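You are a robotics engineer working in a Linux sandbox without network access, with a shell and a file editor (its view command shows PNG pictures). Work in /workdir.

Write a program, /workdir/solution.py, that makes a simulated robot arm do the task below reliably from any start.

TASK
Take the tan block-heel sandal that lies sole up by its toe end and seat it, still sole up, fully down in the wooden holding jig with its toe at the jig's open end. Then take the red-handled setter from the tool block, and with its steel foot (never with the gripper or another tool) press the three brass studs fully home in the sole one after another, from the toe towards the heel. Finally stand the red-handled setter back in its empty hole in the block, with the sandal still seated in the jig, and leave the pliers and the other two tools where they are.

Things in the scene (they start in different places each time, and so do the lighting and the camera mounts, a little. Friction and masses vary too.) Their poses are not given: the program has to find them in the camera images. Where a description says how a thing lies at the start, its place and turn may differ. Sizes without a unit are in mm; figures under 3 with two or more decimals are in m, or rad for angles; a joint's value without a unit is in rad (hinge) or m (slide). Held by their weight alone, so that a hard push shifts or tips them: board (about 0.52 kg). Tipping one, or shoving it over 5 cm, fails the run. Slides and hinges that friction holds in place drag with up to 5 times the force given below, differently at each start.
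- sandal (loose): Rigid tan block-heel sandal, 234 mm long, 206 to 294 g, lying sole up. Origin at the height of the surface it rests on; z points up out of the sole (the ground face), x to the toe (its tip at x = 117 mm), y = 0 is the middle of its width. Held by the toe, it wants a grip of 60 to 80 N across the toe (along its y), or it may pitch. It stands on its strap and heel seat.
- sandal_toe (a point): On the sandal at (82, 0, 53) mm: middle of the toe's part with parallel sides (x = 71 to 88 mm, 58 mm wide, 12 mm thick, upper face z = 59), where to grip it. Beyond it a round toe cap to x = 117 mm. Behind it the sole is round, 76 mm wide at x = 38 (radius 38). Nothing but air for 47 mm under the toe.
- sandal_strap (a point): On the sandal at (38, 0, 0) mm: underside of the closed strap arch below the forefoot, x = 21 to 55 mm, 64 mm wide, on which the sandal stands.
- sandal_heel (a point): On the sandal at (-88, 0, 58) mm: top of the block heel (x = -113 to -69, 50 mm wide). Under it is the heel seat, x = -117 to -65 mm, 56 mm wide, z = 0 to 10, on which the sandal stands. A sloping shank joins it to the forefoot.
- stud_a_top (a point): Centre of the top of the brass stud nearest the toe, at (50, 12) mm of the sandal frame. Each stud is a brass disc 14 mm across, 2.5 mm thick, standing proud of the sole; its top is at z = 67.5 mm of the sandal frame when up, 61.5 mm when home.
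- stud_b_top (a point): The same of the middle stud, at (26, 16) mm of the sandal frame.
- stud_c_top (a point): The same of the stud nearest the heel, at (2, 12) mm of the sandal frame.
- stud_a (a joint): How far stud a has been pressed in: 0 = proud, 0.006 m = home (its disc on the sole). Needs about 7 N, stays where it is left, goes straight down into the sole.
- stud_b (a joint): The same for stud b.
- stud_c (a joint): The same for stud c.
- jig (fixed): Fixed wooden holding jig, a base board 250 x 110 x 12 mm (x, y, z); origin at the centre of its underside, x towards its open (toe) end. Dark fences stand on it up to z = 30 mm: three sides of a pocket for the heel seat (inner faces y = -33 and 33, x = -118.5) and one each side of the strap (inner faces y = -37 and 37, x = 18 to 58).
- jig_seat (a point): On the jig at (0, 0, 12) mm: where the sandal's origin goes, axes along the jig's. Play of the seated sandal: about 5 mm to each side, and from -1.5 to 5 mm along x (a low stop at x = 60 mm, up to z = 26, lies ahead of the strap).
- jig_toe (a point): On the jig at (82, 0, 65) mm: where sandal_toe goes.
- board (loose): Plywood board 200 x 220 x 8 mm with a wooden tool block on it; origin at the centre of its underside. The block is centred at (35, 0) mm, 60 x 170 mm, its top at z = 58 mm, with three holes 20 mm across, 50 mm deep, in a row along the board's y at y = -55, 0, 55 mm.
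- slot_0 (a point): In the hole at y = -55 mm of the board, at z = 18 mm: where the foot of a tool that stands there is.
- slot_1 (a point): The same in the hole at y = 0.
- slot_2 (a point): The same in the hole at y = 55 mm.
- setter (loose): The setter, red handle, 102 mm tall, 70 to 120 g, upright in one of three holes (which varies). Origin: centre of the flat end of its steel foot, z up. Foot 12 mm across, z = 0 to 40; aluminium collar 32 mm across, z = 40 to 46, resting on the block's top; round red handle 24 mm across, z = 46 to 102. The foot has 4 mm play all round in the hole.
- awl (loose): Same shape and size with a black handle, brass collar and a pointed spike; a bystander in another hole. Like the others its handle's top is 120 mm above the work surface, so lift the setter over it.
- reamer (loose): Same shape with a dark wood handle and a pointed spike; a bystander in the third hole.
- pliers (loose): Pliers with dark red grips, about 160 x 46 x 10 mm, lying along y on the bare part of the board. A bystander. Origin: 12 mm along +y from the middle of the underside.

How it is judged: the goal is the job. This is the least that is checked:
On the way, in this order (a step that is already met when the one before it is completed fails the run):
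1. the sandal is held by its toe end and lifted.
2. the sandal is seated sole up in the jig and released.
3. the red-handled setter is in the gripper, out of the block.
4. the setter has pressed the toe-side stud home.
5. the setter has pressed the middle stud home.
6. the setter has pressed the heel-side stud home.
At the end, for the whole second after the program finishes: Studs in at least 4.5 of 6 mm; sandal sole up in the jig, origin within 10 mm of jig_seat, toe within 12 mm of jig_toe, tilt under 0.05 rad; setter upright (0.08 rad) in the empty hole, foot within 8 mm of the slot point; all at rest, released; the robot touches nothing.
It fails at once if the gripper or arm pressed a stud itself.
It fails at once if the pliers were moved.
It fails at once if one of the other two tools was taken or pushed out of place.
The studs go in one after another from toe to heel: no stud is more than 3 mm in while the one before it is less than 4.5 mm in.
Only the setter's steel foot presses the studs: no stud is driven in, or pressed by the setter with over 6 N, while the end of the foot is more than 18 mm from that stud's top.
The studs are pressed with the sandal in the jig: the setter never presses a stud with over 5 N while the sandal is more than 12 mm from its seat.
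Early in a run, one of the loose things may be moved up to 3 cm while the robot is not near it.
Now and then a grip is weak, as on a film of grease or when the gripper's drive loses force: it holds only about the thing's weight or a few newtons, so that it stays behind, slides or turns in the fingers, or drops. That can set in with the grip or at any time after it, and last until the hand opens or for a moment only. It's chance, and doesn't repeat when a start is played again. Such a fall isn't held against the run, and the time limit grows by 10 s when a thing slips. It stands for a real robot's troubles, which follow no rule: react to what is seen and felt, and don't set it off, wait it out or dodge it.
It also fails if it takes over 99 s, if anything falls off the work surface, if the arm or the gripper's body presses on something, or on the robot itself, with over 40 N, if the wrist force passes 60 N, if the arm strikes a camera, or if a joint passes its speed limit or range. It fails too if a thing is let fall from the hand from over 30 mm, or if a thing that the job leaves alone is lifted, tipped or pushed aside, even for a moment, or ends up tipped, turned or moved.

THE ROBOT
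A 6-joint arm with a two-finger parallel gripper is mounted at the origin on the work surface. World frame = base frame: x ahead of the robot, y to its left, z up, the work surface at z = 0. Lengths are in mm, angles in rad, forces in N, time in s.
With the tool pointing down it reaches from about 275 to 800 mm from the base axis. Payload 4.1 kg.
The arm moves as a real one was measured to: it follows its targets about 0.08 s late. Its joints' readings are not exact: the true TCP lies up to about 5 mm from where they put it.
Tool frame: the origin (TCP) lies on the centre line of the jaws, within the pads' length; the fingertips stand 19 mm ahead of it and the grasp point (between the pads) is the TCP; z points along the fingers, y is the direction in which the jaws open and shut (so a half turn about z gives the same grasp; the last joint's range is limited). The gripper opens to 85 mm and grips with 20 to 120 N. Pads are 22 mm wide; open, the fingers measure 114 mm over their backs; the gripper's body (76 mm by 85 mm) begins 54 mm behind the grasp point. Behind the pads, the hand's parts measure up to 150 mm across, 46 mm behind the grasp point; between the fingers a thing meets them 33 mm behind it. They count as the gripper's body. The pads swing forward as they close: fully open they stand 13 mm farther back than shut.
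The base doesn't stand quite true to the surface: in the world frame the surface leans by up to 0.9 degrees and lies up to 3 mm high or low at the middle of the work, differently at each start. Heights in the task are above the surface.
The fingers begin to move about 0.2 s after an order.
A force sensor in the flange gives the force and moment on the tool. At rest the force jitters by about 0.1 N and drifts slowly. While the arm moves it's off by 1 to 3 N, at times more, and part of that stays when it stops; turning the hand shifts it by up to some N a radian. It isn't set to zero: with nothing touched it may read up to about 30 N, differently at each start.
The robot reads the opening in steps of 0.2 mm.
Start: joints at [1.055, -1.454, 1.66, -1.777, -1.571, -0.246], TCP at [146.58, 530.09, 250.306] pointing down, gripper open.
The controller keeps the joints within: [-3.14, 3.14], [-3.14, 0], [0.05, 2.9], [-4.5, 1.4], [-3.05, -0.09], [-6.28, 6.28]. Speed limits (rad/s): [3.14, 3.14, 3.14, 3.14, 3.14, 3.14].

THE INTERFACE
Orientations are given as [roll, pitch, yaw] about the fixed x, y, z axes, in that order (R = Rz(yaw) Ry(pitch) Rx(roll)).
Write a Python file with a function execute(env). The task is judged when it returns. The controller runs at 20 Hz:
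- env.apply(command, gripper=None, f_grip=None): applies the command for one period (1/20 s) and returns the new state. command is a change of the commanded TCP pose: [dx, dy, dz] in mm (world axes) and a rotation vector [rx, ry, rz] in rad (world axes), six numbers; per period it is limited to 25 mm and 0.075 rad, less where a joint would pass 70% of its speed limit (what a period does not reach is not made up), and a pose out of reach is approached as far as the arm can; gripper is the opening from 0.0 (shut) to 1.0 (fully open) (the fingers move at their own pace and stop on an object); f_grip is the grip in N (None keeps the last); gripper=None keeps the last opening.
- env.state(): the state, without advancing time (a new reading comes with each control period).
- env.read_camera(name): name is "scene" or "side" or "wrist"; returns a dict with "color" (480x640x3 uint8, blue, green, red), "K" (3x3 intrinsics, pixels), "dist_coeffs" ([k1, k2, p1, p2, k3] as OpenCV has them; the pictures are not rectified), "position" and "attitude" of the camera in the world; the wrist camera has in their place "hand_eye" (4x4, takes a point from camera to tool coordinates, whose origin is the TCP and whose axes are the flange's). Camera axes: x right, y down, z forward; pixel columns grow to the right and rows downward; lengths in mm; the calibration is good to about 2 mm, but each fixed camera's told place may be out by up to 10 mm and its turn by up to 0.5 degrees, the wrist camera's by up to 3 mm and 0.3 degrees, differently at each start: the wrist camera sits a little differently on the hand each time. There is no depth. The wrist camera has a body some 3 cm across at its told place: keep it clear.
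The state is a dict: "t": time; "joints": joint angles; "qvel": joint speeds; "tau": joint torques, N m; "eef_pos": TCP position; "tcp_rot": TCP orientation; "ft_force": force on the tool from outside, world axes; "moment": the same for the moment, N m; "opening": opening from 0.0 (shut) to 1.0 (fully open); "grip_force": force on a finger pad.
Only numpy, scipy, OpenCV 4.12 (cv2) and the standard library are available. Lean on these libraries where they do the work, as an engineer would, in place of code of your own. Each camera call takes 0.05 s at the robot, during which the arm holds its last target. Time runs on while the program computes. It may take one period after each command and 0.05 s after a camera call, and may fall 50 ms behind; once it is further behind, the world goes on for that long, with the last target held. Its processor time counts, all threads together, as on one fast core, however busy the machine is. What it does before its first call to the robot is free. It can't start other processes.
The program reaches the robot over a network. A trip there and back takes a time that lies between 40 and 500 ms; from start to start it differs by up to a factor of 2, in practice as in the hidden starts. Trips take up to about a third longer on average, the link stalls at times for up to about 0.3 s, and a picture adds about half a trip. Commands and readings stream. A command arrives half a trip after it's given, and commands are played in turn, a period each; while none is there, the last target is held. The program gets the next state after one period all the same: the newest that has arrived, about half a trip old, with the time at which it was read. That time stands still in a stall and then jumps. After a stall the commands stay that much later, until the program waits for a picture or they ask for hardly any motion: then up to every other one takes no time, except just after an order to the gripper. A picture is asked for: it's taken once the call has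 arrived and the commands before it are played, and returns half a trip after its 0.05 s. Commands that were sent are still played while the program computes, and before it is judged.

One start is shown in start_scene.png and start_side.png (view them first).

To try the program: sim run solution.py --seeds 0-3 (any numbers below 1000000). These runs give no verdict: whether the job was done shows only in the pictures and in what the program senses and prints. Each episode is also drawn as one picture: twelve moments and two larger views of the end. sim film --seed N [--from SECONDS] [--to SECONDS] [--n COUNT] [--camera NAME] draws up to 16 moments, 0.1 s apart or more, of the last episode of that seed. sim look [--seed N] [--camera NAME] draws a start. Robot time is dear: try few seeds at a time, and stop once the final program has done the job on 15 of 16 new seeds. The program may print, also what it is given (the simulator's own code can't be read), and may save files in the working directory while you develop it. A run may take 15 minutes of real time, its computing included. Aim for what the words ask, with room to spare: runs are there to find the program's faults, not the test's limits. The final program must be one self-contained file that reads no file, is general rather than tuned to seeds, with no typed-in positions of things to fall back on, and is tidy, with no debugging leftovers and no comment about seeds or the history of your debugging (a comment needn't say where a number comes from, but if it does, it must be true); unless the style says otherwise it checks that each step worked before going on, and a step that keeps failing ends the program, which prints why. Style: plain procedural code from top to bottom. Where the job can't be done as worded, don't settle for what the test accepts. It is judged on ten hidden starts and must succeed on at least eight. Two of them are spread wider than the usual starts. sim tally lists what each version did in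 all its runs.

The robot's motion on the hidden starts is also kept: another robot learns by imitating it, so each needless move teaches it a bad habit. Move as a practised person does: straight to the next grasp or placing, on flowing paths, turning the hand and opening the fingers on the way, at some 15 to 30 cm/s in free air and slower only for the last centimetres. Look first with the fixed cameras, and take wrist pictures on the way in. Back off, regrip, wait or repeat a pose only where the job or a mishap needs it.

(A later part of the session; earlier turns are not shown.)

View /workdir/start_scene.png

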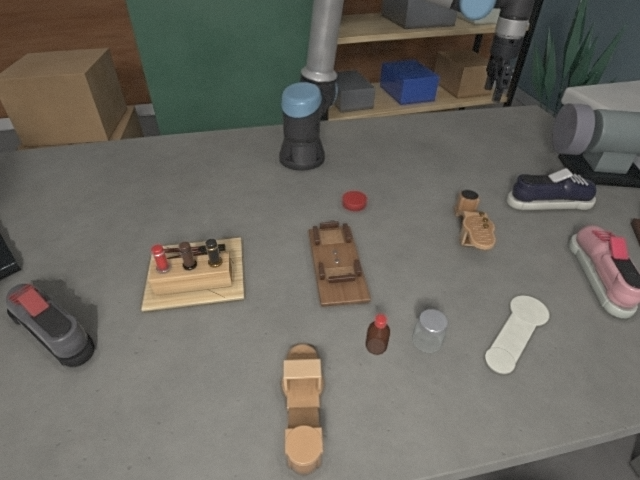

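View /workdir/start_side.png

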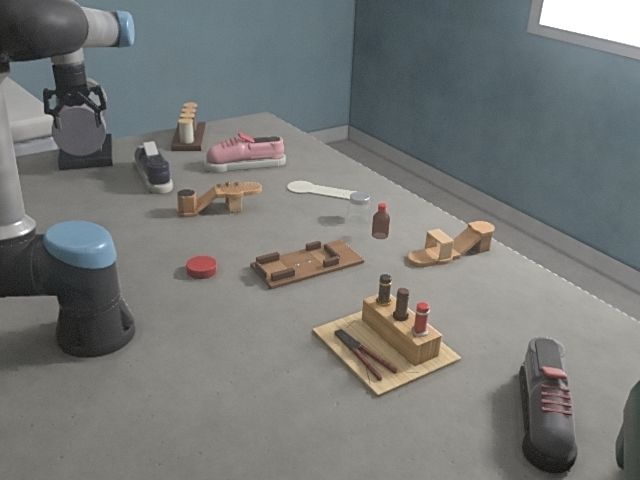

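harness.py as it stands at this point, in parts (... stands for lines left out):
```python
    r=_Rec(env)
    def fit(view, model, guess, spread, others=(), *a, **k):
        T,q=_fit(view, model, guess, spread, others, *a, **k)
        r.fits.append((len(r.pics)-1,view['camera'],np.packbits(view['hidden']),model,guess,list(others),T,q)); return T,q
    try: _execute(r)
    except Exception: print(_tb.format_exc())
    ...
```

```bash
cd /workdir; python3 show.py t 3 4.6 6.2 | cut -c1-110; python3 show.py t 3 10.3 11.3 | cut -c1-110;python3 show.py t 3 20.8 22.3 | cut -c1-110
```

```text
4.62 cz 49.77 [600.04 216.19  49.89] [ 4.53 -2.60  0.33] [-0.04 -0.06 -0.01] o 85.1 g 0 
4.66 cz 49.77 [600.07 216.22  49.75] [ 4.37 -2.21  0.51] [-0.05 -0.05 -0.01] o 85.1 g 0 
4.71 cz 49.77 [600.11 216.21  49.73] [ 4.46 -2.08  0.24] [-0.04 -0.06 -0.01] o 84.5 g 0 
4.77 cz 49.77 [600.14 216.23  49.76] [ 4.30 -2.23  0.51] [-0.05 -0.05 -0.01] o 77.2 g 0 
4.81 cz 49.77 [600.12 216.21  49.74] [ 4.41 -2.20  0.64] [-0.04 -0.05 -0.01] o 71.6 g 0 
4.87 cz 49.77 [600.15 216.22  49.77] [ 4.15 -2.02  0.63] [-0.04 -0.04 -0.01] o 63.6 g 0 
4.92 cz 49.77 [600.17 216.19  49.79] [ 8.01 -4.13 14.05] [-0.48 -0.90  0.07] o 56.5 g 71 
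4.97 cz 49.85 [600.35 216.19  50.12] [ 2.74 -3.62  5.38] [-0.30  0.36  0.01] o 56.1 g 79 
5.02 cz 50.31 [600.33 216.18  50.16] [ 2.66 -3.70  5.04] [-0.28  0.34  0.02] o 56.1 g 79 
5.07 cz 51.50 [600.34 216.19  50.16] [ 3.00 -3.78  5.04] [-0.27  0.33  0.00] o 56.1 g 79 
5.12 cz 53.71 [600.32 216.19  50.18] [ 3.06 -3.69  4.72] [-0.26  0.31  0.01] o 56.1 g 79 
5.16 cz 56.96 [600.28 216.20  50.21] [ 3.53 -3.57  2.50] [-0.20  0.16  0.01] o 56.1 g 79 
5.22 cz 61.25 [600.13 216.20  50.47] [ 4.10 -2.83 -1.57] [-0.09 -0.04  0.01] o 56.7 g 44 
5.26 cz 66.56 [600.01 216.21  51.17] [ 3.81 -2.78 -1.84] [-0.04  0.16  0.01] o 56.9 g 38 
5.31 cz 72.56 [599.90 216.22  52.85] [ 4.14 -2.68 -2.10] [-0.04  0.15  0.01] o 56.9 g 37 
5.36 cz 76.83 [599.93 216.26  55.65] [ 4.05 -2.58 -1.93] [-0.04  0.14  0.00] o 56.9 g 36 
5.41 cz 79.57 [599.98 216.26  59.52] [ 3.83 -2.92 -1.92] [-0.04  0.13 -0.00] o 56.9 g 36 
5.47 cz 80.79 [600.12 216.29  65.30] [ 4.16 -2.32 -3.56] [-0.08 -0.35 -0.01] o 56.1 g 81 
5.77 cz 80.80 [600.30 215.39  80.68] [ 4.83 -2.52 -2.17] [-0.07 -0.36 -0.01] o 56.1 g 81 
5.82 cz 80.88 [600.29 215.37  80.68] [ 5.34 -2.69 -2.33] [-0.07 -0.37 -0.01] o 56.1 g 81 
5.87 cz 81.11 [600.24 215.37  80.63] [ 5.14 -2.61 -2.55] [-0.07 -0.36 -0.01] o 56.1 g 81 
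5.92 cz 81.57 [600.22 215.34  80.60] [ 4.93 -2.62 -2.71] [-0.06 -0.37 -0.01] o 56.1 g 81 
5.97 cz 82.25 [600.14 215.10  80.63] [ 5.27 -2.06 -2.51] [-0.03 -0.39 -0.01] o 56.1 g 81 
6.02 cz 83.18 [599.83 214.20  80.72] [ 4.85 -1.51 -2.91] [ 0.03 -0.41 -0.01] o 56.1 g 81 
6.07 cz 84.34 [599.05 211.96  80.91] [ 5.05 -1.95 -2.35] [ 0.07 -0.43 -0.02] o 56.1 g 81 
6.11 cz 85.68 [598.07 208.72  81.31] [ 5.00 -1.33 -1.92] [ 0.10 -0.42 -0.02] o 56.1 g 81 
6.16 cz 87.13 [596.24 202.94  81.92] [ 4.87 -2.36 -2.44] [ 0.10 -0.42 -0.02] o 56.1 g 81 
10.30 cz 66.74 [529.55   0.04  70.48] [ 4.68 -4.11 -0.79] [-0.19 -0.36  0.00] o 56.1 g 81 
10.36 cz 65.99 [529.57   0.03  69.63] [ 4.80 -4.18 -0.85] [-0.18 -0.36  0.00] o 56.1 g 81 
10.39 cz 65.24 [529.59   0.04  69.14] [ 5.03 -3.36 -1.01] [-0.17 -0.36 -0.00] o 56.1 g 81 
10.45 cz 64.49 [529.60   0.03  68.29] [ 4.50 -3.60 -0.27] [-0.17 -0.35 -0.01] o 56.1 g 81 
10.51 cz 63.74 [529.64   0.02  67.46] [ 4.98 -3.67  0.69] [-0.17 -0.36 -0.01] o 56.1 g 81 
10.56 cz 62.99 [529.65   0.00  66.72] [ 5.60 -3.33  0.47] [-0.17 -0.36  0.00] o 56.1 g 81 
10.60 cz 62.24 [529.67  -0.02  66.11] [ 5.69 -3.68  0.58] [-0.16 -0.36 -0.00] o 56.1 g 81 
10.66 cz 61.49 [529.69  -0.02  65.27] [ 6.17 -4.04  0.69] [-0.16 -0.37  0.00] o 56.1 g 81 
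10.70 cz 60.74 [529.70  -0.02  64.65] [ 6.47 -4.43  0.97] [-0.17 -0.37 -0.01] o 56.1 g 81 
10.76 cz 59.99 [529.73  -0.04  63.81] [ 6.49 -4.28  1.11] [-0.16 -0.38 -0.01] o 56.1 g 81 
10.80 cz 59.24 [529.76  -0.04  63.21] [ 6.45 -4.34  2.15] [-0.17 -0.38 -0.01] o 56.1 g 81 
10.86 cz 58.49 [529.79  -0.05  62.37] [ 7.03 -4.25  2.84] [-0.16 -0.40 -0.01] o 56.1 g 81 
10.91 cz 58.11 [529.84  -0.08  61.67] [ 7.01 -4.69  3.66] [-0.18 -0.44 -0.02] o 56.1 g 81 
10.96 cz 58.11 [529.95  -0.14  61.06] [ 2.61 -4.87 13.77] [-0.06  0.58  0.07] o 56.1 g 82 
11.00 cz 58.11 [530.13  -0.23  60.79] [ 2.21 -5.66 18.78] [-0.10  0.90  0.15] o 56.1 g 83 1.0
11.05 cz 58.11 [530.38  -0.34  60.43] [ 1.65 -6.42 23.99] [-0.21  1.00  0.15] o 56.1 g 83 
11.10 cz 58.11 [530.65  -0.46  60.15] [ 2.19 -6.92 27.09] [-0.28  1.02  0.16] o 56.1 g 84 
11.15 cz 58.11 [530.80  -0.54  60.03] [ 2.13 -7.25 28.18] [-0.30  1.06  0.16] o 56.1 g 84 
11.19 cz 58.11 [530.85  -0.56  60.01] [ 1.84 -6.61 28.31] [-0.28  1.11  0.15] o 56.1 g 84 
11.25 cz 58.11 [530.84  -0.55  59.99] [ 1.50 -6.81 28.07] [-0.28  1.13  0.17] o 56.1 g 84 
11.29 cz 58.11 [530.84  -0.54  60.00] [ 1.58 -6.76 28.09] [-0.28  1.14  0.16] o 56.1 g 84 
20.81 cz 152.16 [483.51  35.28 157.42] [ 1.17 -2.90 -0.65] [-0.00  0.10  0.02] o 21.9 g 98 
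20.86 cz 151.41 [481.59  36.50 156.06] [ 1.49 -3.26 -0.56] [-0.01  0.08  0.02] o 21.9 g 98 
20.92 cz 150.66 [480.57  37.12 154.42] [ 1.96 -2.79 -0.41] [-0.04  0.04  0.03] o 21.9 g 98 
20.97 cz 149.91 [480.42  37.25 153.35] [-0.04 -2.42 11.51] [0.15 0.70 0.03] o 21.9 g 99 
21.01 cz 149.16 [480.58  37.25 152.97] [-0.38 -2.30 11.43] [0.14 0.72 0.03] o 21.9 g 99 
21.06 cz 148.41 [480.63  37.22 152.29] [-0.40 -2.92  9.54] [0.04 0.61 0.02] o 21.9 g 99 
21.11 cz 147.66 [480.63  37.21 151.55] [ 0.31 -2.90  5.84] [-0.02  0.30  0.01] o 22.8 g 52 
21.16 cz 146.91 [480.49  37.25 150.54] [ 1.10 -2.87 10.33] [0.11 0.11 0.02] o 22.4 g 70 
21.22 cz 146.16 [480.63  37.22 149.90] [-1.37 -2.42 12.01] [0.18 0.90 0.03] o 21.9 g 97 
21.26 cz 145.56 [480.63  37.23 149.33] [-1.48 -2.51 11.92] [0.17 0.88 0.02] o 21.9 g 97 
21.32 cz 145.56 [480.63  37.24 148.48] [-1.03 -2.37 11.89] [0.17 0.87 0.03] o 21.9 g 97 
21.37 cz 145.56 [480.62  37.23 147.72] [-0.86 -2.58 11.57] [0.17 0.84 0.03] o 21.9 g 97 
21.41 cz 145.56 [480.63  37.25 147.12] [-0.52 -2.92 11.59] [0.17 0.81 0.04] o 21.9 g 97 
21.47 cz 145.56 [480.64  37.26 146.49] [-0.57 -2.36 11.31] [0.16 0.70 0.04] o 21.9 g 97 
21.52 cz 145.08 [480.64  37.24 146.29] [-0.23 -2.38 11.35] [0.17 0.73 0.03] o 21.9 g 97 
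21.56 cz 144.88 [480.64  37.25 146.24] [-0.63 -2.50 11.40] [0.18 0.75 0.04] o 21.9 g 97 
21.62 cz 144.83 [480.65  37.25 146.23] [-0.78 -2.87 11.21] [0.18 0.77 0.03] o 21.9 g 97 
21.67 cz 144.82 [480.66  37.24 146.14] [-0.94 -2.40 11.65] [0.19 0.85 0.03] o 21.9 g 97 
21.71 cz 144.74 [480.66  37.24 145.92] [-0.46 -2.56 11.63] [0.18 0.79 0.03] o 21.9 g 97 
21.76 cz 144.52 [480.64  37.25 145.67] [-0.49 -2.49 11.69] [0.17 0.74 0.03] o 21.9 g 97 
21.81 cz 144.27 [480.66  37.22 145.56] [-0.44 -2.39 12.01] [0.18 0.74 0.04] o 21.9 g 97 
21.87 cz 144.18 [480.65  37.24 145.49] [-0.55 -2.53 11.73] [0.19 0.76 0.04] o 21.9 g 97 
21.91 cz 144.09 [480.66  37.23 145.41] [-0.47 -2.22 11.83] [0.19 0.78 0.03] o 21.9 g 97 
21.96 cz 144.02 [480.68  37.24 145.29] [-1.80 -2.28 14.99] [0.26 1.06 0.04] o 21.9 g 98 
22.01 cz 144.01 [480.76  37.23 145.24] [-1.06 -2.24 16.94] [0.23 0.95 0.03] o 21.9 g 98 
22.07 cz 144.21 [480.84  37.22 145.22] [-1.41 -1.98 17.76] [0.25 1.02 0.03] o 21.9 g 98 
22.12 cz 145.00 [480.89  37.20 145.21] [-2.45 -2.20 19.19] [0.31 1.30 0.04] o 21.9 g 98 
22.17 cz 146.72 [480.89  37.20 145.19] [-2.79 -2.13 19.67] [0.33 1.38 0.03] o 21.9 g 98 
22.22 cz 149.37 [480.89  37.21 145.21] [-2.62 -2.20 18.44] [0.29 1.26 0.04] o 21.9 g 98 
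22.27 cz 152.57 [480.80  37.22 145.32] [-0.19 -2.32 11.51] [0.13 0.59 0.02] o 21.9 g 98 
22.30 cz 155.47 [480.69  37.22 145.52] [ 2.74 -3.02  2.44] [-0.10 -0.23  0.02] o 21.9 g 98
```

```bash
cd /workdir; python3 - <<'E'
s=open('a_vision.py').read()
i=s.index("def visible_edges"); j=s.index("def search(")
s=s[:i]+'''def visible_edges(view, model, T, others):
    """Points on the model's visible outlines: place in the model, outward normal, relative colour step."""
    labels, colours, outlines = draw_parts(view, [(model, T)] + list(others))
    points, normals, owners = [], [], []
    for i, (vertices, _) in enumerate(model):
        order, corners = outlines[i]
        sides = np.roll(corners, -1, axis=0) - corners
        lengths = np.linalg.norm(sides, axis=1) + 1e-6
        ends = np.cumsum(lengths)
        along = np.arange(1.5, ends[-1], 3.0)
        k = np.searchsorted(ends, along)
        share = (1 - (ends[k] - along) / lengths[k])[:, None]
        points.append(vertices[order[k]] * (1 - share) + vertices[np.roll(order, -1)[k]] * share)
        normals.append(sides[k, ::-1] * (1, -1) / lengths[k, None])
        owners.append(np.full(len(k), i + 1))
    points, normals, owners = map(np.concatenate, (points, normals, owners))
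    across = project(view, transform(T, points))[:, None] + normals[:, None] * [[-1.5], [2.0]]
    inside, outside = sample(labels, across, cv2.INTER_NEAREST).T
    steps = (colours[outside] - colours[inside]) @ OPPONENT
    keep = ((inside == owners) & (np.linalg.norm(steps, axis=1) > 12)
            & ~sample(view["hidden"], across, cv2.INTER_NEAREST).any(axis=1))
    steps /= (colours[outside] + colours[inside]).mean(axis=1, keepdims=True) / 2 + 15
    return points[keep], normals[keep], steps[keep]


def match_edges(view, pixels, normals, steps, reach):
    """How far along its normal each edge is found, and how clearly (0 to 1)."""
    offsets = np.arange(-reach - 2, reach + 3)
    profile = sample(view["image"], pixels[:, None] + normals[:, None] * offsets[:, None])
    change = (profile[:, 2:] - profile[:, :-2]) @ OPPONENT / (profile.mean(axis=(1, 2), keepdims=True) + 15)
    size = np.linalg.norm(steps, axis=1, keepdims=True)
    response = np.einsum("nkc,nc->nk", change, steps / size) / size
    response *= np.clip(response * size / (np.linalg.norm(change, axis=2) + 1e-6), 0, 1)
    nearness = 1 - 0.4 * (offsets[2:-2] / reach) ** 2
    best = np.argmax(response[:, 1:-1] * nearness, axis=1) + 1
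    before, peak, after = (response[np.arange(len(best)), best + i] for i in (-1, 0, 1))
    fraction = np.clip(0.5 * (after - before) / np.maximum(2 * peak - before - after, 1e-6), -0.5, 0.5)
    return offsets[best + 1] + fraction, np.clip((peak - 0.05) / 0.17, 0, 1)


def edge_equations(view, model, T, others, reach):
    """For each outline point: its offset in pixels, its clarity, and how the pose shifts it."""
    points, normals, steps = visible_edges(view, model, T, others)
    if not len(points):
        return np.zeros(0), np.zeros(0), np.zeros((0, 6))
    pixels = project(view, transform(T, points))
    shifts = [((project(view, transform(T @ nudge, points)) - pixels) * normals).sum(axis=1) / 1e-3
              for nudge in NUDGES]
    return *match_edges(view, pixels, normals, steps, reach), np.array(shifts).T


def fit(views, model, guess, spread, others=(), reaches=(12, 7, 4, 3, 3)):
    """Pull a model's outlines onto the pictures' edges, looking less far for them each round.

    spread is how far the pose may be from the guess, along and about the model's axes.
    Returns the pose and, as its quality, the share of the outlines that was found.
    """
    T, quality = guess, 0.0
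    prior = np.diag(1 / np.square(spread))
    for reach in reaches:
        equations = [edge_equations(view, model, T, others, reach) for view in views]
        offsets, clarity, J = map(np.concatenate, zip(*equations))
        if len(offsets) < 12:
            return T, 0.0
        strayed, change = twist(between(guess, T)), np.zeros(6)
        for scale in (reach, reach / 2, reach / 4, reach / 4):
            weights = clarity / (1 + ((offsets - J @ change) / scale) ** 2) ** 2 / max(2, reach / 2) ** 2
            change = np.linalg.solve(J.T * weights @ J + prior, J.T * weights @ offsets - prior @ strayed)
        T = T @ from_twist(change)
        quality = np.mean(clarity * (np.abs(offsets - J @ change) < 1.3))
    return T, quality


'''+s[j:]
s=s.replace("np.float32).T\n","np.float32).T\nNUDGES = [from_twist(v) for v in 1e-3 * np.eye(6)]\n")
s=s.replace("def best_fit(view, model, candidates, spread, count, others=(), reaches=(6, 4, 3)):","def best_fit(view, model, candidates, spread, count, others=(), reaches=(12, 7, 4, 3, 3)):").replace("fits = [fit(view, model","fits = [fit([view], model")
s=s.replace("60, 3), FLAT, 6)","60, 3), FLAT, 6, reaches=(6, 4, 3))")
s=s.replace("ON_BENCH = (30, 30, 3, 0.012, 0.012, 0.3)","ON_BENCH = (30, 30, 4, 0.012, 0.012, 0.3)")
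s=s.replace("from scipy.spatial.transform","from scipy.spatial import ConvexHull\nfrom scipy.spatial.transform")
s=s.replace('''    """A step could not be done."""
''','''    """A step could not be done."""


class Dropped(Exception):
    """The setter is no longer in the fingers."""
''')
s=s.replace('''def yaw_of(T):''','''def distance(A, B):
    return np.linalg.norm(A[:3, 3] - B[:3, 3])


def yaw_of(T):''')
s=s.replace('''# ---------------------------------------------------------------- shape models''','''def levelled(T, pivot=(0, 0, 0)):
    """The pose with its tilt taken out about one of its points."""
    return pose(transform(T, pivot), (0, 0, yaw_of(T))) @ pose(np.negative(pivot))


def turned(T, angles):
    """The pose turned about its own z by each of the angles."""
    return [T @ pose(rpy=(0, 0, angle)) for angle in angles]


# ---------------------------------------------------------------- shape models''')
open('a_vision.py','w').write(s)
s=open('harness.py').read()
s=s.replace("view['camera'],np.packbits(view['hidden'])","view[0]['camera'],np.packbits(view[0]['hidden'])")
open('harness.py','w').write(s)
E
cat > b_main.py <<'E'


# ---------------------------------------------------------------- the arm

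PERIOD = 0.05
FAST, MEDIUM, SLOW, CREEP = 280.0, 130.0, 45.0, 15.0
TURN_RATE = 1.2
FULL_OPENING = 85.0
DOWN = pose(rpy=(np.pi, 0, 0))


def step(robot, T=None, opening=None, grip=None):
    """Command a pose (or hold the last one) for one period."""
    last = robot["target"]
    T = last if T is None else T
    turn = Rotation.from_matrix(T[:3, :3] @ last[:3, :3].T).as_rotvec()
    gripper = None if opening is None else opening / FULL_OPENING
    robot["state"] = robot["env"].apply(np.r_[T[:3, 3] - last[:3, 3], turn], gripper, grip)
    robot["target"] = T
    robot["recent"] = robot["recent"][-3:] + [robot["state"]]


def hand_pose(robot):
    return pose(robot["state"]["eef_pos"], robot["state"]["tcp_rot"])


def gap(robot):
    return robot["state"]["opening"] * FULL_OPENING


def push(robot):
    """The force on the hand, over what it was at the last wrist picture."""
    return robot["state"]["ft_force"] - robot["rest_force"]


def wait(robot, seconds, done=lambda: False):
    """Hold still until done() or until the readings are so many seconds newer."""
    end = robot["state"]["t"] + seconds
    while not done() and robot["state"]["t"] < end:
        step(robot)
    return done()


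def plan(start, legs, blend=0.3):
    """One pose a period along (pose, speed) legs, with the corners and the ends rounded off."""
    poses, times = [start], [0.0]
    for T, speed in legs:
        times.append(times[-1] + max(distance(poses[-1], T) / speed, turn_between(poses[-1], T) / TURN_RATE, 0.01))
        poses.append(T)
    turns = [np.zeros(3)]
    for T in poses[1:]:
        turn = Rotation.from_matrix(T[:3, :3] @ start[:3, :3].T).as_rotvec()
        other_way = turn * (1 - 2 * np.pi / (np.linalg.norm(turn) + 1e-9))
        turns.append(min(turn, other_way, key=lambda v: np.linalg.norm(v - turns[-1])) if turn.any() else turn)
    ticks = np.arange(-0.75 * blend, times[-1] + 0.75 * blend + 0.02, 0.01)
    path = np.array([np.interp(ticks, times, column) for column in np.c_[np.array(poses)[:, :3, 3], turns].T]).T
    for width in (blend, blend / 2):
        path = uniform_filter1d(path, round(width * 100) | 1, axis=0, mode="nearest")
    attitude = shifted(start, -start[:3, 3])
    return [from_twist(v) @ attitude for v in path[:3:-5][::-1]]


def follow(robot, path, alarm=lambda: False, opening=None):
    """Play a path, setting the fingers half way along. On an alarm, brake and return False."""
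    for i, T in enumerate(path):
        step(robot, T, opening if i == len(path) // 2 else None)
        if alarm():
            robot["alarm_at"] = hand_pose(robot)
            stride = twist(between(T, path[min(i + 1, len(path) - 1)]))
            for share in (0.7, 0.45, 0.2):
                step(robot, robot["target"] @ from_twist(stride * share))
            return False
    robot["alarm_at"] = robot["target"]
    return True


def move(robot, legs, alarm=lambda: False, opening=None):
    return follow(robot, plan(robot["target"], legs), alarm, opening)


def come_down(robot, legs, alarm=lambda: False):
    """Like move, but pass through the last pose still sinking at creeping speed."""
    end = legs[-1][0]
    path = plan(robot["target"], legs + [(raised(end, -8), CREEP)], 0.2)
    while len(path) > 1 and path[-1][2, 3] < end[2, 3] - 1.5:
        path.pop()
    return follow(robot, path, alarm)


def creep(robot, origin, direction, length, lead):
    """One period of creeping towards origin + length * direction; False once there.

    The readings come late, so past the origin the command runs at most lead ahead of them.
    """
    commanded = (robot["target"][:3, 3] - origin) @ direction
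    reached = max((robot["state"]["eef_pos"] - origin) @ direction, 0)
    advance = np.clip(min(length, reached + lead) - commanded, 0, CREEP * PERIOD)
    step(robot, shifted(robot["target"], direction * advance))
    return commanded + advance < length - 0.01


def feel(robot, goal, force):
    """Creep straight to a pose's place; True if something pushes back with this force on the way."""
    origin = robot["target"][:3, 3]
    length = distance(robot["target"], goal)
    direction = (goal[:3, 3] - origin) / max(length, 1e-6)
    deadline = robot["state"]["t"] + 2 + length / 4

    def touched():
        return -push(robot) @ direction > force

    while creep(robot, origin, direction, length, 4.5) and not touched() and robot["state"]["t"] < deadline:
        pass
    wait(robot, 0.8, lambda: touched() or distance(hand_pose(robot), goal) < 0.15)
    return touched()


def touch_down(robot, rest):
    """Lower what is held until it rests on something, which should be at about the pose rest."""
    return any(feel(robot, raised(rest, dz), 3) for dz in (0, -2, -4, -6) if rest[2, 3] + dz < robot["target"][2, 3])


def close_fingers(robot, width, grip, path=()):
    """Close at the end of a path; True if the fingers then hold this width with this force."""
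    follow(robot, path[:-2])
    step(robot, path[-2] if path else None, 0.0, grip)
    follow(robot, path[-1:])
    robot["held"] = width, grip
    return wait(robot, 1.5, lambda: not grip_failed(robot))


def grip_failed(robot):
    width, grip = robot["held"]
    return abs(gap(robot) - width) > 6 or robot["state"]["grip_force"] < 0.75 * grip


def hand_empty(robot):
    return gap(robot) < robot["held"][0] - 9


def release(robot, opening):
    step(robot, opening=opening)
    if not wait(robot, 2.5, lambda: gap(robot) > opening - 4):
        raise Failure("the fingers do not open")


def look(robot):
    """Take a wrist picture, and with it the force reading of the hand at rest."""
    shot = robot["env"].read_camera("wrist")
    state = robot["state"] = robot["env"].state()
    robot["recent"], robot["rest_force"] = [state], state["ft_force"]
    hand = hand_pose(robot)
    at_rest = np.abs(state["qvel"]).max() < 0.02
    if at_rest and (distance(hand, robot["target"]) > 4 or turn_between(hand, robot["target"]) > 0.03):
        robot["target"] = hand  # the controller has cut a command short
    return make_view(shot, hand @ robot["mount"], hand, state["opening"])


def look_from(robot, camera):
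    shot = robot["env"].read_camera(camera)
    robot["state"] = robot["env"].state()
    return make_view(shot, pose(shot["position"], shot["attitude"]))


def find_mount(env):
    """The wrist camera's pose on the hand, corrected by where it sees the open fingertips."""
    shot = env.read_camera("wrist")
    view = make_view(shot, shot["hand_eye"])
    view["hidden"][int(project(view, (11, 0, -9))[1]):] = 1
    error, quality = fit([view], PADS, np.eye(4), (3, 3, 3, 0.001, 0.001, 0.003), reaches=(20, 12, 8, 4, 3, 3))
    print("  mount", twist(error)[:3].round(2), quality) #DBG
    return np.linalg.inv(error) @ shot["hand_eye"] if quality > 0.45 else shot["hand_eye"]


def note_free_moment(robot):
    robot["free_moments"].append((hand_pose(robot)[:3, :3], robot["state"]["moment"]))


def load_moment(robot):
    """The recent moment about the jaws' axis, less that of the empty hand.

    Part of the sensor's offset turns with the hand; it is estimated from the empty readings so far.
    """
    R0, moment0 = robot["free_moments"][-1]
    A = np.vstack([R - R0 for R, _ in robot["free_moments"]] + [0.2 * np.eye(3)])
    b = np.concatenate([moment - moment0 for _, moment in robot["free_moments"]] + [np.zeros(3)])
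    turning = np.linalg.lstsq(A, b, rcond=None)[0]
    R = hand_pose(robot)[:3, :3]
    moment = np.mean([state["moment"] for state in robot["recent"]], axis=0)
    return (moment - moment0 - (R - R0) @ turning) @ R[:, 1]


# ---------------------------------------------------------------- the first look

def red_slot(view, board):
    """Which hole the red handle stands in, or None."""
    handles = transform(board, SLOTS[:, None] + [(0, 0, z) for z in (60, 70, 80, 97, 102)])
    red = redness(sample(view["image"], project(view, handles))).mean(axis=1)
    return int(np.argmax(red)) if red.max() > 0.4 else None


def first_look(robot):
    """Rough poses of the sandal, the jig and the board, the setter's hole, and the pictures themselves."""
    world = {"first_views": {camera: look_from(robot, camera) for camera in ("scene", "side")}}
    for name, model in (("sandal", SANDAL), ("jig", JIG), ("board", BOARD + tool_handles(SLOTS))):
        for view in world["first_views"].values():
            world[name], quality = survey(view, model)
            print("  survey", name, round(float(quality), 2)) #DBG
            if quality > 0.3:
                break
        else:
            raise Failure(f"the fixed cameras do not show the {name}")
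    world["slot"] = red_slot(view, world["board"])
    if world["slot"] is None:
        raise Failure("no red handle stands in the tool block")
    return world


# ---------------------------------------------------------------- the sandal

TOE = np.array([82.0, 0.0, 51.0])
TOE_GRASP = pose(TOE) @ DOWN
TOE_WIDTH, TOE_GRIP = 56.5, 76.0
SEAT = pose((1.75, 0, 12))  # the middle of the jig's play
CARRY_HEIGHT = 42.0  # over the seat; the fences stand 18 mm over it


def find_standing_sandal(robot, world):
    """Come close over the sandal and measure its pose; None if it is not where it was seen."""
    guess = world["sandal"]
    over = guess @ pose((60, 0, 94)) @ DOWN
    way_in = (robot["target"] - over)[:2, 3]
    move(robot, [(shifted(over, (*(35 * way_in / np.linalg.norm(way_in)), 50)), FAST), (over, 200)])
    view = look(robot)
    note_free_moment(robot)
    candidates = search(view, warmth(view["image"]), SANDAL, turned(guess, np.linspace(-0.45, 0.45, 10)), 170, 7)
    sandal, quality = best_fit(view, SANDAL, candidates, ON_BENCH, 2, reaches=(16, 10, 6, 4, 3))
    print("  sandal", quality, candidates[0][0], twist(between(guess, sandal)).round(3)) #DBG
    return levelled(sandal, TOE) if quality > 0.45 else None


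def find_fallen_sandal(robot, world):
    """Look for the sandal from higher up: it may lie askew, and on the jig."""
    guess = pose((*world["sandal"][:2, 3], 0), (0, 0, yaw_of(world["sandal"])))
    for _ in range(2):
        over = guess @ pose((30, 0, 190)) @ DOWN
        move(robot, [(raised(robot["target"], 50), MEDIUM), (over, FAST)], opening=FULL_OPENING)
        view = look(robot)
        note_free_moment(robot)
        guesses = [raised(T, z) @ pose(rpy=(roll, 0, 0)) for T in turned(guess, np.linspace(-1.2, 1.2, 17))
                   for z, roll in ((0, 0), (12, 0), (30, 0), (15, 0.35), (15, -0.35))]
        candidates = (search(view, tanness(view["image"]), SANDAL, guesses, 220, 6)[:5]
                      + search(view, warmth(view["image"]), SANDAL, guesses, 220, 6)[:3]
                      + [(0, world["jig"] @ SEAT)])
        sandal, quality = best_fit(view, SANDAL, candidates, (30, 30, 15, 0.25, 0.15, 0.3), 9,
                                   [(JIG, world["jig"])], (12, 8, 6, 4, 3, 3))
        print("  fallen sandal", quality, twist(between(world["jig"], sandal)).round(3)) #DBG
        if quality > 0.4:
            return sandal if tilt_of(sandal) > 0.06 else levelled(sandal, TOE)
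        guess, quality = survey(look_from(robot, "scene"), SANDAL)
        if quality < 0.3:
            break
    raise Failure("the sandal is nowhere to be seen sole up")


def is_seated(sandal, jig):
    offset = between(jig @ SEAT, sandal)
    errors = transform(offset, [TOE, (-88, 0, 58)]) - [TOE, (-88, 0, 58)]
    return bool((np.abs(errors) < [(6, 7, 5), (6, 9, 11)]).all() and tilt_of(offset) < 0.08)


def find_toe(view, guess, others, spread):
    """Fit the sandal, of which only the toe is in sight, trying it with the heel sunk as well."""
    toes = [(0, guess @ pose(TOE, (0, pitch, 0))) for pitch in (0, -0.13, -0.26)]
    toe, quality = best_fit(view, about(SANDAL_CLOSE, TOE), toes, spread, 3, others)
    return toe @ pose(-TOE), quality


def measure_toe_grasp(view, robot, world):
    """The hand's pose in the frame of the sandal it holds, or None if that cannot be made out."""
    hand = hand_pose(robot)
    sandal, quality = find_toe(view, hand @ np.linalg.inv(TOE_GRASP), [(JIG, world["jig"])], (4, 2, 4, 0.01, 0.1, 0.03))
    slip = twist(between(hand @ DOWN, sandal @ pose(TOE)))
    print("  toe", quality, slip.round(3), round(load_moment(robot), 3)) #DBG
    if quality < 0.25:
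        return None
    if np.linalg.norm(slip[:3]) < 4 and -0.035 < slip[4] < 0.07:
        slip[:5] = 0  # within the fit's own error; only the turn is measured more finely
    return pose(TOE) @ np.linalg.inv(from_twist(slip)) @ DOWN


def find_jig(view, robot, world):
    """Measure the jig past the held sandal, and carry the correction over to the board."""
    held = [(SANDAL, hand_pose(robot) @ np.linalg.inv(TOE_GRASP))]
    evidence = warmth(view["image"])
    evidence[draw_parts(view, held)[0] > 0] = 0.3
    candidates = search(view, evidence, JIG, [world["jig"]], 100, 4)
    jig, quality = best_fit(view, JIG, candidates, (30, 30, 4, 0.005, 0.005, 0.05), 1, held, (16, 10, 6, 4, 3, 3))
    print("  jig", quality, twist(between(world["jig"], jig)).round(3)) #DBG
    if quality > 0.35:
        world["board"] = shifted(world["board"], jig[:3, 3] - world["jig"][:3, 3])
        world["jig"] = levelled(jig, TOE)
    return quality > 0.35


def lower_into_jig(robot, world, grasp):
    """Lower the firmly held sandal; True if it comes to rest on the floor of the jig."""
    place = raised(world["jig"] @ SEAT @ grasp, 1)
    legs = [(raised(place, 29), MEDIUM), (raised(place, 4), SLOW)]
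    if tilt_of(robot["target"] @ np.linalg.inv(grasp)) > 0.03:
        legs.insert(0, (levelled(robot["target"] @ np.linalg.inv(grasp), TOE) @ grasp, MEDIUM))
    free = come_down(robot, legs, lambda: push(robot)[2] > 10)
    rests = free and touch_down(robot, place)
    print("  seat push %.1f dz %.1f" % (push(robot)[2], robot["state"]["eef_pos"][2] - place[2, 3])) #DBG
    return rests and robot["state"]["eef_pos"][2] < place[2, 3] + 7


def carry_sandal(robot, world):
    """Carry the gripped sandal over and into the jig. If it slips, put it down and return False."""
    start, grasp = world["sandal"], TOE_GRASP
    off_ground = robot["target"][2, 3] + 12

    def slipping():
        lifted = robot["recent"][0]["eef_pos"][2] > off_ground
        return grip_failed(robot) or (lifted and load_moment(robot) < 0.06)

    for _ in range(4):
        here = levelled(robot["target"] @ np.linalg.inv(grasp), TOE)
        over = raised(world["jig"] @ SEAT, CARRY_HEIGHT)
        rise = max(over[2, 3] - 5, start[2, 3] + 35) - here[2, 3]
        move(robot, [(raised(here, max(rise, 0)) @ grasp, MEDIUM), (over @ grasp, FAST)], slipping)
        world["sandal"] = robot["alarm_at"] @ np.linalg.inv(grasp)
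        view = look(robot)
        if hand_empty(robot):
            return False
        at_jig = distance(robot["target"], over @ grasp) < 45 and find_jig(view, robot, world)
        measured = measure_toe_grasp(view, robot, world)
        if measured is None or slipping():
            break
        grasp = measured
        if at_jig and lower_into_jig(robot, world, grasp):
            world["sandal"] = world["jig"] @ SEAT
            return True
    world["sandal"] = world["jig"] @ SEAT if at_jig else start
    put_down = world["sandal"] @ TOE_GRASP
    move(robot, [(raised(put_down, max(robot["target"][2, 3] - put_down[2, 3], 0)), MEDIUM)], lambda: hand_empty(robot))
    if hand_empty(robot):
        world["sandal"] = robot["alarm_at"] @ np.linalg.inv(TOE_GRASP)
    else:
        feel(robot, raised(put_down, 1), 12)
    return False


def seat_sandal(robot, world):
    """Take the sandal by its toe and leave it seated in the jig."""
    sandal = find_standing_sandal(robot, world)
    for _ in range(5):
        world["sandal"] = find_fallen_sandal(robot, world) if sandal is None else sandal
        if is_seated(world["sandal"], world["jig"]):
            return
        pick = world["sandal"] @ TOE_GRASP
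        path = plan(robot["target"], [(pick @ pose((0, 0, -32)), 200), (pick, 100)], 0.25)
        placed = close_fingers(robot, TOE_WIDTH, TOE_GRIP, path) and carry_sandal(robot, world)
        release(robot, 80)
        if placed:
            sandal, quality = find_toe(look(robot), world["sandal"], [(JIG, world["jig"])], (4, 4, 4, 0.02, 0.04, 0.03))
            print("  released", quality, twist(between(world["jig"] @ SEAT, sandal)).round(3)) #DBG
            if quality > 0.25 and is_seated(sandal, world["jig"]):
                return
        print("The sandal slipped or is not seated: looking for it again.")
        sandal = None
    raise Failure("the sandal could not be seated in the jig")


# ---------------------------------------------------------------- the setter in its hole and in the hand

HANDLE = np.array([0.0, 0.0, 79.0])
HANDLE_GRASP = pose(HANDLE) @ DOWN
HANDLE_WIDTH, HANDLE_GRIP, HANDLE_OPENING = 22.5, 100.0, 50.0
RED_HANDLE = [(disc(0, 0, 11.7, 46, 101.5), RED)]
OVER_TOOLS = 128.0  # the foot's height over the slot point that clears the other handles
HOLE_DEPTH = 40.0  # from the block's top to the slot point


def hole_pose(robot, world):
    """The setter's pose in its hole, turned so that the jaws open across the row of tools."""
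    hole = world["board"] @ pose(SLOTS[world["slot"]])
    return min(turned(hole, (np.pi / 2, -np.pi / 2)), key=lambda T: turn_between(robot["target"], T @ DOWN))


def upright_at(robot, world, foot):
    hole = hole_pose(robot, world)
    return shifted(hole, foot - hole[:3, 3])


def board_model(world):
    return BOARD + tool_handles(np.delete(SLOTS, world["slot"], axis=0))


def scenery(world):
    return [(board_model(world), world["board"]), (JIG, world["jig"]), (SANDAL, world["sandal"])]


def find_board(view, world, others=()):
    guesses = turned(world["board"], np.linspace(-0.3, 0.3, 7))
    candidates = search(view, warmth(view["image"]), BOARD, guesses, 130, 6)
    board, quality = best_fit(view, board_model(world), [(0, world["board"])] + candidates, ON_BENCH, 3, others)
    print("  board", quality, twist(between(world["board"], board)).round(3)) #DBG
    if quality < 0.25:
        raise Failure("the tool board is not where it was seen")
    world["board"] = board


def find_setter_in_hole(robot, world):
    """Move over the hole and measure the setter that stands in it; None if it does not."""
    over = raised(hole_pose(robot, world) @ HANDLE_GRASP, 75)
    legs = [(over, FAST)]
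    if np.linalg.norm((over - robot["target"])[:2, 3]) > 30:
        legs.insert(0, (raised(robot["target"], max(over[2, 3] - 30 - robot["target"][2, 3], 0)), 220))
    move(robot, legs, opening=HANDLE_OPENING)
    view = look(robot)
    find_board(view, world)
    hole = hole_pose(robot, world)
    setter, quality = fit([view], SETTER, hole, (2.5, 2.5, 1, 0.004, 0.004, 0.001), scenery(world)[:1], (8, 5, 3, 3))
    top = redness(sample(view["image"], project(view, transform(setter, disc(0, 0, 8, 102, 102)))[None]))
    print("  standing", quality, top.mean(), twist(between(hole, setter)).round(3)) #DBG
    return setter if quality > 0.25 and top.mean() > 0.8 and distance(setter, hole) < 6 else None


def measure_handle_grasp(view, robot, expected):
    """The hand's pose in the frame of the setter it holds: the expected one unless the setter has slipped."""
    if hand_empty(robot):
        raise Dropped
    hand = hand_pose(robot)
    handle = hand @ np.linalg.inv(expected) @ pose(HANDLE)
    guesses = [handle @ pose((0, 0, -slide)) @ pose((0, 0, slide), (0, pitch, 0)) @ pose((0, 0, -slide))
               for slide in range(-12, 37, 4) for pitch in (-0.4, -0.25, -0.12, 0, 0.12, 0.25, 0.4)]
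    candidates = [(0, handle)] + search(view, redness(view["image"]), about(RED_HANDLE, HANDLE), guesses, 0, 2)
    fits = [fit([view], about(SETTER, HANDLE), T, (3, 0.5, 3, 0.005, 0.05, 0.001), reaches=(8, 5, 3, 3))
            for _, T in candidates[:6]]
    found, quality = max(fits, key=lambda pair: pair[1])
    if fits[0][1] > 0.85 * quality:
        found, quality = fits[0]
    foot_shift = transform(between(handle, found), -HANDLE) + HANDLE
    print("  held", np.round([q for _, q in fits], 2), twist(between(handle, found)).round(3), foot_shift.round(1)) #DBG
    if quality < 0.25 or (np.abs(foot_shift) < (3.5, 3.5, 4)).all():
        return expected
    return between(found @ pose(-HANDLE), hand)


def carry_setter(robot, legs, grasp):
    """Move the held setter along (setter pose, speed) legs and take a picture at their end."""
    if not move(robot, [(T @ grasp, speed) for T, speed in legs], lambda: hand_empty(robot)):
        raise Dropped
    view = look(robot)
    return view, measure_handle_grasp(view, robot, grasp)


def lifting_legs(robot, world, grasp, height):
    """Legs that take the held setter along its axis out of where it stands, and up to a height."""
    setter = robot["target"] @ np.linalg.inv(grasp)
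    rise = max(height - setter[2, 3], 0)
    out = setter @ pose((0, 0, min(rise, HOLE_DEPTH + 5)))
    return [(out, 160), (upright_at(robot, world, np.r_[out[:2, 3], setter[2, 3] + rise]), FAST)]


# ---------------------------------------------------------------- pressing

HAND_GIVE = 0.035  # mm/N by which the foot yields without the joints' readings showing it


def press(robot, touch, stud):
    """Creep down on a stud until it has run its way and the force rises at its stop.

    touch is the hand's height at which the foot should meet the stud's top when that is up.
    stud keeps how far it has been driven and the force that took. Returns by how much the hand
    ended up higher than expected, or None if the setter gives way in the fingers.
    """
    origin = np.r_[robot["target"][:2, 3], touch - stud["driven"]]
    give = HAND_GIVE + 0.077 * (np.hypot(*origin[:2]) / 556) ** 2  # mm/N of hand and arm together
    depth = STUD_TRAVEL - stud["driven"] + give * 14
    foot, extra = None, 0.0
    last_moved = last_firm = robot["state"]["t"]
    while True:
        now, place, force = robot["state"]["t"], robot["state"]["eef_pos"], push(robot)[2]
        if not grip_failed(robot):
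            last_firm = now
        if force > 5.5 and np.linalg.norm((place - origin)[:2]) < 6 and not grip_failed(robot):
            z = place[2] + HAND_GIVE * force
            stud["driven"] += 0 if foot is None else max(foot - z, 0)
            foot = z if foot is None else min(foot, z)
            if stud["driven"] < 4:
                stud["drag"] = max(stud["drag"], force)
            if force > 39 or force > stud["drag"] + 8:
                print("  pressed", {k: round(float(v), 2) for k, v in stud.items()}, "f %.1f foot %.1f" % (force, foot - touch)) #DBG
                return foot + STUD_TRAVEL - touch
            aim = min(stud["drag"] + 12, 43)
            depth = origin[2] - foot + max(STUD_TRAVEL - stud["driven"], 0) + give * aim
        else:
            foot = None
        if now > last_firm + 0.5 or place[2] < touch - STUD_TRAVEL - 6 or extra > 4:
            print("  gave way", stud, force, place[2] - touch) #DBG
            return None
        if creep(robot, origin, np.array([0, 0, -1.0]), depth + extra, 6.5):
            last_moved = now
        elif now > last_moved + 0.55:
            extra, last_moved = extra + (0.7 if force > 5.5 else 2.1), now


def regrip_on_stud(robot):
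    """With the foot standing on a stud, ease the fingers open and take hold of the handle afresh."""
    move(robot, [(hand_pose(robot), SLOW)])
    grasp = measure_handle_grasp(look(robot), robot, HANDLE_GRASP)
    setter = hand_pose(robot) @ np.linalg.inv(grasp)
    release(robot, 32)
    look(robot)
    if not close_fingers(robot, HANDLE_WIDTH, HANDLE_GRIP, plan(robot["target"], [(setter @ HANDLE_GRASP, SLOW)], 0.2)):
        if hand_empty(robot):
            raise Dropped
    return HANDLE_GRASP


def press_studs(robot, world, grasp):
    """Press the studs that are not home yet, from the toe to the heel. Returns the grasp at the end."""
    def on_stud(index, height):
        return upright_at(robot, world, transform(world["sandal"], STUDS[index]) + (0, 0, height))

    def hover(legs, grasp):
        view, grasp = carry_setter(robot, legs, grasp)
        others = [(JIG, world["jig"]), (SETTER, hand_pose(robot) @ np.linalg.inv(grasp))]
        sandal, quality = fit([view], SANDAL, world["sandal"], (4, 4, 3, 0.012, 0.012, 0.03), others)
        print("  seated", quality, twist(between(world["jig"] @ SEAT, sandal)).round(3)) #DBG
        if quality < 0.25 or not is_seated(sandal, world["jig"]):
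            raise Failure("the sandal is no longer seated in the jig")
        world["sandal"] = sandal
        return grasp

    todo = [index for index, stud in enumerate(world["studs"]) if not stud["home"]]
    if not todo:
        return grasp
    clear = hole_pose(robot, world)[2, 3] + OVER_TOOLS
    grasp = hover(lifting_legs(robot, world, grasp, clear) + [(on_stud(todo[0], 45), FAST)], grasp)
    offset = 0.0
    for index in todo:
        stud = world["studs"][index]
        for _ in range(4):
            touch = on_stud(index, offset) @ grasp
            height = robot["target"][2, 3] - touch[2, 3]
            legs = [(raised(touch, 14), MEDIUM), (raised(touch, 4), 60)]
            if height < 8:
                legs = [(raised(robot["target"], 8 - height), 80), (raised(touch, 8), MEDIUM), (raised(touch, 3), 60)]
            if not come_down(robot, legs, lambda: hand_empty(robot)):
                raise Dropped
            error = press(robot, touch[2, 3], stud)
            if error is not None:
                stud["home"], offset = True, offset + error
                break
            print("The setter gave way in the fingers: taking hold of it again.")
            grasp, offset = regrip_on_stud(robot), 0.0
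            grasp = hover([(on_stud(index, 25), MEDIUM)], grasp)
        else:
            raise Failure("a stud could not be pressed home")
    return raised(grasp, offset) if abs(offset) > 3 else grasp


def return_setter(robot, world, grasp, offset):
    """Stand the held setter in its hole, where it stood at this offset from the middle, and let go."""
    hole = hole_pose(robot, world)
    over = raised(hole, OVER_TOOLS)
    legs = lifting_legs(robot, world, grasp, over[2, 3] - 10) + [(over, FAST)]
    for _ in range(4):
        view, grasp = carry_setter(robot, legs, grasp)
        find_board(view, world, [(SETTER, hand_pose(robot) @ np.linalg.inv(grasp))])
        hole = hole_pose(robot, world)
        place = shifted(hole, offset) @ grasp
        print("  place-pick", twist(between(world["pick"], place)).round(3)) #DBG
        legs = [(place @ pose((0, 0, -85)), 220)] if distance(robot["target"], raised(place, OVER_TOOLS)) > 12 else []
        legs += [(raised(place, HOLE_DEPTH + 18), 220), (raised(place, HOLE_DEPTH + 5), 70)]
        if not come_down(robot, legs, lambda: hand_empty(robot)):
            raise Dropped
        if not feel(robot, raised(place, HOLE_DEPTH - 6), 6):
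            come_down(robot, [(raised(place, 5), 100)], lambda: push(robot)[2] > 10)
            touch_down(robot, place)
            release(robot, HANDLE_OPENING)
            return
        print("The foot missed the hole: looking again.")
        legs, offset = [(raised(hole, HOLE_DEPTH + 35), MEDIUM)], np.zeros(3)
    raise Failure("the setter does not go into its hole")


def use_setter(robot, world):
    """Take the setter, press the studs with it and stand it back in its hole."""
    world["studs"] = [{"driven": 0.0, "drag": 7.0, "home": False} for _ in STUDS]
    setter = find_setter_in_hole(robot, world)
    if setter is None:
        raise Failure("the red-handled setter does not stand in its hole")
    offset = (setter - hole_pose(robot, world))[:3, 3] * (1, 1, 0)
    for _ in range(6):
        pick = setter @ HANDLE_GRASP
        world["pick"] = pick #DBG
        path = plan(robot["target"], [(pick @ pose((0, 0, -48)), 200), (pick, 110)], 0.25)
        try:
            if not close_fingers(robot, HANDLE_WIDTH, HANDLE_GRIP, path):
                raise Dropped
            return_setter(robot, world, press_studs(robot, world, HANDLE_GRASP), offset)
        except Dropped:
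            print("The setter slipped from the fingers: looking for it.")
            release(robot, HANDLE_OPENING)
        near_hole = np.linalg.norm((robot["alarm_at"] - hole_pose(robot, world))[:2, 3]) < 25
        setter = find_setter_in_hole(robot, world) if near_hole else None
        if setter is not None and all(stud["home"] for stud in world["studs"]):
            return
        if setter is None:
            setter = recover_setter(robot, world)
    raise Failure("the setter keeps slipping")


def recover_setter(robot, world):
    look(robot); look_from(robot, "scene"); look_from(robot, "side")
    raise Failure("no recovery")


def execute(env):
    state = env.state()
    robot = {"env": env, "state": state, "recent": [state], "free_moments": [],
             "target": pose(state["eef_pos"], state["tcp_rot"])}
    try:
        world = first_look(robot)
        robot["mount"] = find_mount(env)
        note_free_moment(robot)
        seat_sandal(robot, world)
        use_setter(robot, world)
        print("Done: the sandal is seated, its studs are home and the setter is back in its hole.")
    except Failure as reason:
        print("Stopped:", reason)
E
./run.sh b_main.py 0-3
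```

```text
seed 0: ran (31.32 s, 0.6 s of it while the program computed)
  peaks (forces smoothed over 0.04 s; joint_speed as a share of its limit): {'wrist_N': 24.86, 'joint_speed': 0.44}
  printed:
      survey sandal 0.67
      survey jig 0.63
      survey board 0.67
      mount [-3.54  2.38 -1.82] 0.99659127
      sandal 0.8295474 0.6016696095466614 [17.351 10.473  4.368  0.007 -0.002  0.012]
      jig 0.80461574 [17.244  3.242  1.591  0.    -0.     0.015]
      toe 0.57469726 [-1.455 -0.129 -2.97   0.003  0.013  0.019] 0.307
      seat push 7.1 dz 0.5
      released 0.51714414 [-0.884 -0.209  0.506  0.     0.009  0.001]
      board 0.7849022 [-2.462  3.661 -1.422  0.001  0.005  0.017]
      standing 0.4290373 1.0 [-1.69   1.281 -0.027 -0.    -0.001 -0.   ]
      held [0.61 0.61 0.63 0.54 0.45 0.24] [-2.205 -0.022 -4.275  0.     0.002  0.   ] [-2.4 -0.  -4.3]
      seated 0.71642065 [-0.227  2.45  -1.722 -0.009 -0.001 -0.01 ]
      pressed {'driven': 5.93, 'drag': 12.82, 'home': 0.0} f 22.3 foot -6.8
      pressed {'driven': 5.88, 'drag': 12.8, 'home': 0.0} f 21.6 foot -5.9
      pressed {'driven': 5.95, 'drag': 12.86, 'home': 0.0} f 24.7 foot -6.2
      held [0.68 0.68 0.66 0.47 0.17 0.28] [-0.591 -0.103 -0.884 -0.    -0.001  0.   ] [-0.5 -0.1 -0.9]
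      board 0.77250665 [ 0.225  1.223  0.437  0.007 -0.004 -0.005]
      place-pick [ 2.54  -0.418 -4.472 -0.003  0.009  0.005]
      board 0.78847396 [-0.284 -0.19   0.013 -0.006  0.004  0.003]
      standing 0.45263273 1.0 [ 0.368  1.311 -0.143 -0.001 -0.     0.   ]
    Done: the sandal is seated, its studs are home and the setter is back in its hole.
seed 1: ran (29.13 s, 0.67 s of it while the program computed)
  peaks (forces smoothed over 0.04 s; joint_speed as a share of its limit): {'wrist_N': 27.99, 'joint_speed': 0.26}
  printed:
      survey sandal 0.8
      survey jig 0.76
      survey board 0.66
      mount [-3.06 -0.55 -1.37] 1.0
      sandal 0.87146795 0.6201441884040833 [-2.361 10.802 -0.559  0.002 -0.002  0.027]
      jig 0.99236643 [-7.741  3.117 -3.263  0.     0.     0.004]
      toe 0.53430325 [-1.007 -0.413 -2.398 -0.001  0.019  0.017] 0.27
      seat push 8.8 dz 1.3
      released 0.506483 [ 0.83   0.995  2.392 -0.002  0.002 -0.009]
      board 0.7218191 [ 3.449 -2.411  3.271  0.     0.001  0.006]
      standing 0.49484622 1.0 [-0.612 -0.732 -0.098  0.001 -0.    -0.   ]
      held [0.72 0.72 0.73 0.35 0.7  0.2 ] [-2.644  0.027 -3.625  0.    -0.    -0.   ] [-2.6  0.  -3.6]
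      seated 0.75576484 [ 0.632  2.933  0.105  0.004 -0.008 -0.023]
      pressed {'driven': 5.99, 'drag': 12.47, 'home': 0.0} f 25.2 foot -4.8
      pressed {'driven': 5.93, 'drag': 12.59, 'home': 0.0} f 24.2 foot -5.6
      pressed {'driven': 5.76, 'drag': 7.76, 'home': 0.0} f 16.9 foot -5.7
      held [0.73 0.73 0.64 0.46 0.66 0.13] [-2.668 -0.044 -3.622  0.     0.005 -0.   ] [-3.1 -0.  -3.6]
      board 0.7256311 [ 0.543 -0.02   0.383 -0.002 -0.     0.005]
      place-pick [-0.281 -0.542 -0.494 -0.     0.001 -0.005]
      board 0.7040124 [-0.619  0.429  0.147  0.005  0.002 -0.002]
      standing 0.5141032 1.0 [-1.029  0.165 -0.011  0.    -0.    -0.   ]
    Done: the sandal is seated, its studs are home and the setter is back in its hole.
seed 2: ran (27.27 s, 0.6 s of it while the program computed)
  peaks (forces smoothed over 0.04 s; joint_speed as a share of its limit): {'wrist_N': 26.11, 'joint_speed': 0.24}
  printed:
      survey sandal 0.78
      survey jig 0.78
      survey board 0.63
      mount [-4.09  1.8  -0.77] 1.0
      sandal 0.92829585 0.5968359112739563 [23.049  3.378  4.507  0.011 -0.006  0.022]
      jig 0.97687685 [ 5.092 -5.93  -0.486  0.    -0.     0.012]
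      toe 0.5399523 [-1.586 -0.295 -3.23  -0.001  0.001  0.016] 0.285
      seat push 10.2 dz 1.4
      released 0.44954756 [ 0.044  0.781  0.551  0.001 -0.005 -0.01 ]
      board 0.6379396 [-3.581 -0.483 -2.132  0.011 -0.002 -0.   ]
      standing 0.6235233 1.0 [-0.827  0.292 -0.201  0.    -0.    -0.   ]
      held [0.64 0.64 0.45 0.56 0.36 0.14] [-2.895  0.138 -3.411  0.001 -0.026  0.   ] [-0.8  0.2 -3.4]
      seated 0.7324687 [-0.309  3.356 -1.897  0.008 -0.005 -0.016]
      pressed {'driven': 5.79, 'drag': 13.35, 'home': 0.0} f 23.6 foot -3.4
      pressed {'driven': 5.86, 'drag': 12.11, 'home': 0.0} f 24.5 foot -6.1
      pressed {'driven': 5.83, 'drag': 12.21, 'home': 0.0} f 24.1 foot -6.0
      held [0.62 0.62 0.57 0.55 0.4  0.57] [-2.713  0.069 -3.32   0.001 -0.03   0.   ] [-0.3  0.1 -3.3]
      board 0.78834045 [-0.209 -0.186  0.292 -0.    -0.013  0.005]
      place-pick [ 0.017  1.512 -0.944  0.013 -0.    -0.005]
      board 0.6426953 [-0.28   0.78  -0.293  0.003  0.011 -0.001]
      standing 0.6067101 1.0 [-1.087 -0.072 -0.144  0.    -0.    -0.   ]
    Done: the sandal is seated, its studs are home and the setter is back in its hole.
seed 3: ran (28.37 s, 0.69 s of it while the program computed)
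  peaks (forces smoothed over 0.04 s; joint_speed as a share of its limit): {'wrist_N': 25.89, 'joint_speed': 0.26}
  printed:
      survey sandal 0.67
      survey jig 0.53
      survey board 0.46
      mount [-1.74  1.54 -2.16] 1.0
      sandal 0.8510006 0.6713388562202454 [18.188 -1.386 -0.323  0.01  -0.015  0.025]
      jig 1.0 [-4.682  0.881 -3.6    0.     0.     0.009]
      toe 0.6314445 [-1.544 -0.26  -2.735  0.001 -0.019  0.014] 0.302
      seat push 9.9 dz 1.4
      released 0.5640864 [-0.149 -0.819  1.037  0.001 -0.003  0.006]
      board 0.5911655 [ 2.083 -4.404 -0.942  0.012 -0.024  0.007]
      standing 0.54982984 1.0 [-1.079 -0.131 -0.243  0.     0.     0.   ]
      held [0.57 0.57 0.46 0.32 0.57 0.31] [-2.214 -0.181 -3.242 -0.    -0.029 -0.   ] [ 0.1 -0.2 -3.2]
      seated 0.6808961 [ 0.132  3.279 -3.38   0.005 -0.011 -0.008]
      pressed {'driven': 5.81, 'drag': 12.64, 'home': 0.0} f 23.8 foot -1.4
      pressed {'driven': 5.87, 'drag': 12.61, 'home': 0.0} f 23.9 foot -6.0
      pressed {'driven': 5.82, 'drag': 12.63, 'home': 0.0} f 24.7 foot -6.1
      held [0.64 0.6  0.49 0.53 0.18 0.51] [-3.696  0.186 -0.375  0.001  0.002  0.   ] [-3.9  0.2 -0.4]
      board 0.6340597 [ 0.876 -0.243  0.799  0.002 -0.007  0.004]
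      place-pick [ 3.999  0.182 -6.23   0.006  0.    -0.004]
      board 0.6126171 [-0.849  0.795 -0.107 -0.001  0.003 -0.001]
      standing 0.46414706 1.0 [ 2.59   0.622 -0.297  0.     0.001  0.   ]
    Done: the sandal is seated, its studs are home and the setter is back in its hole.
seed 0 drawn, picture: /workdir/pics/film_28_0.png
seed 1 drawn, picture: /workdir/pics/film_28_1.png
seed 2 drawn, picture: /workdir/pics/film_28_2.png
seed 3 drawn, picture: /workdir/pics/film_28_3.png
4 run
```

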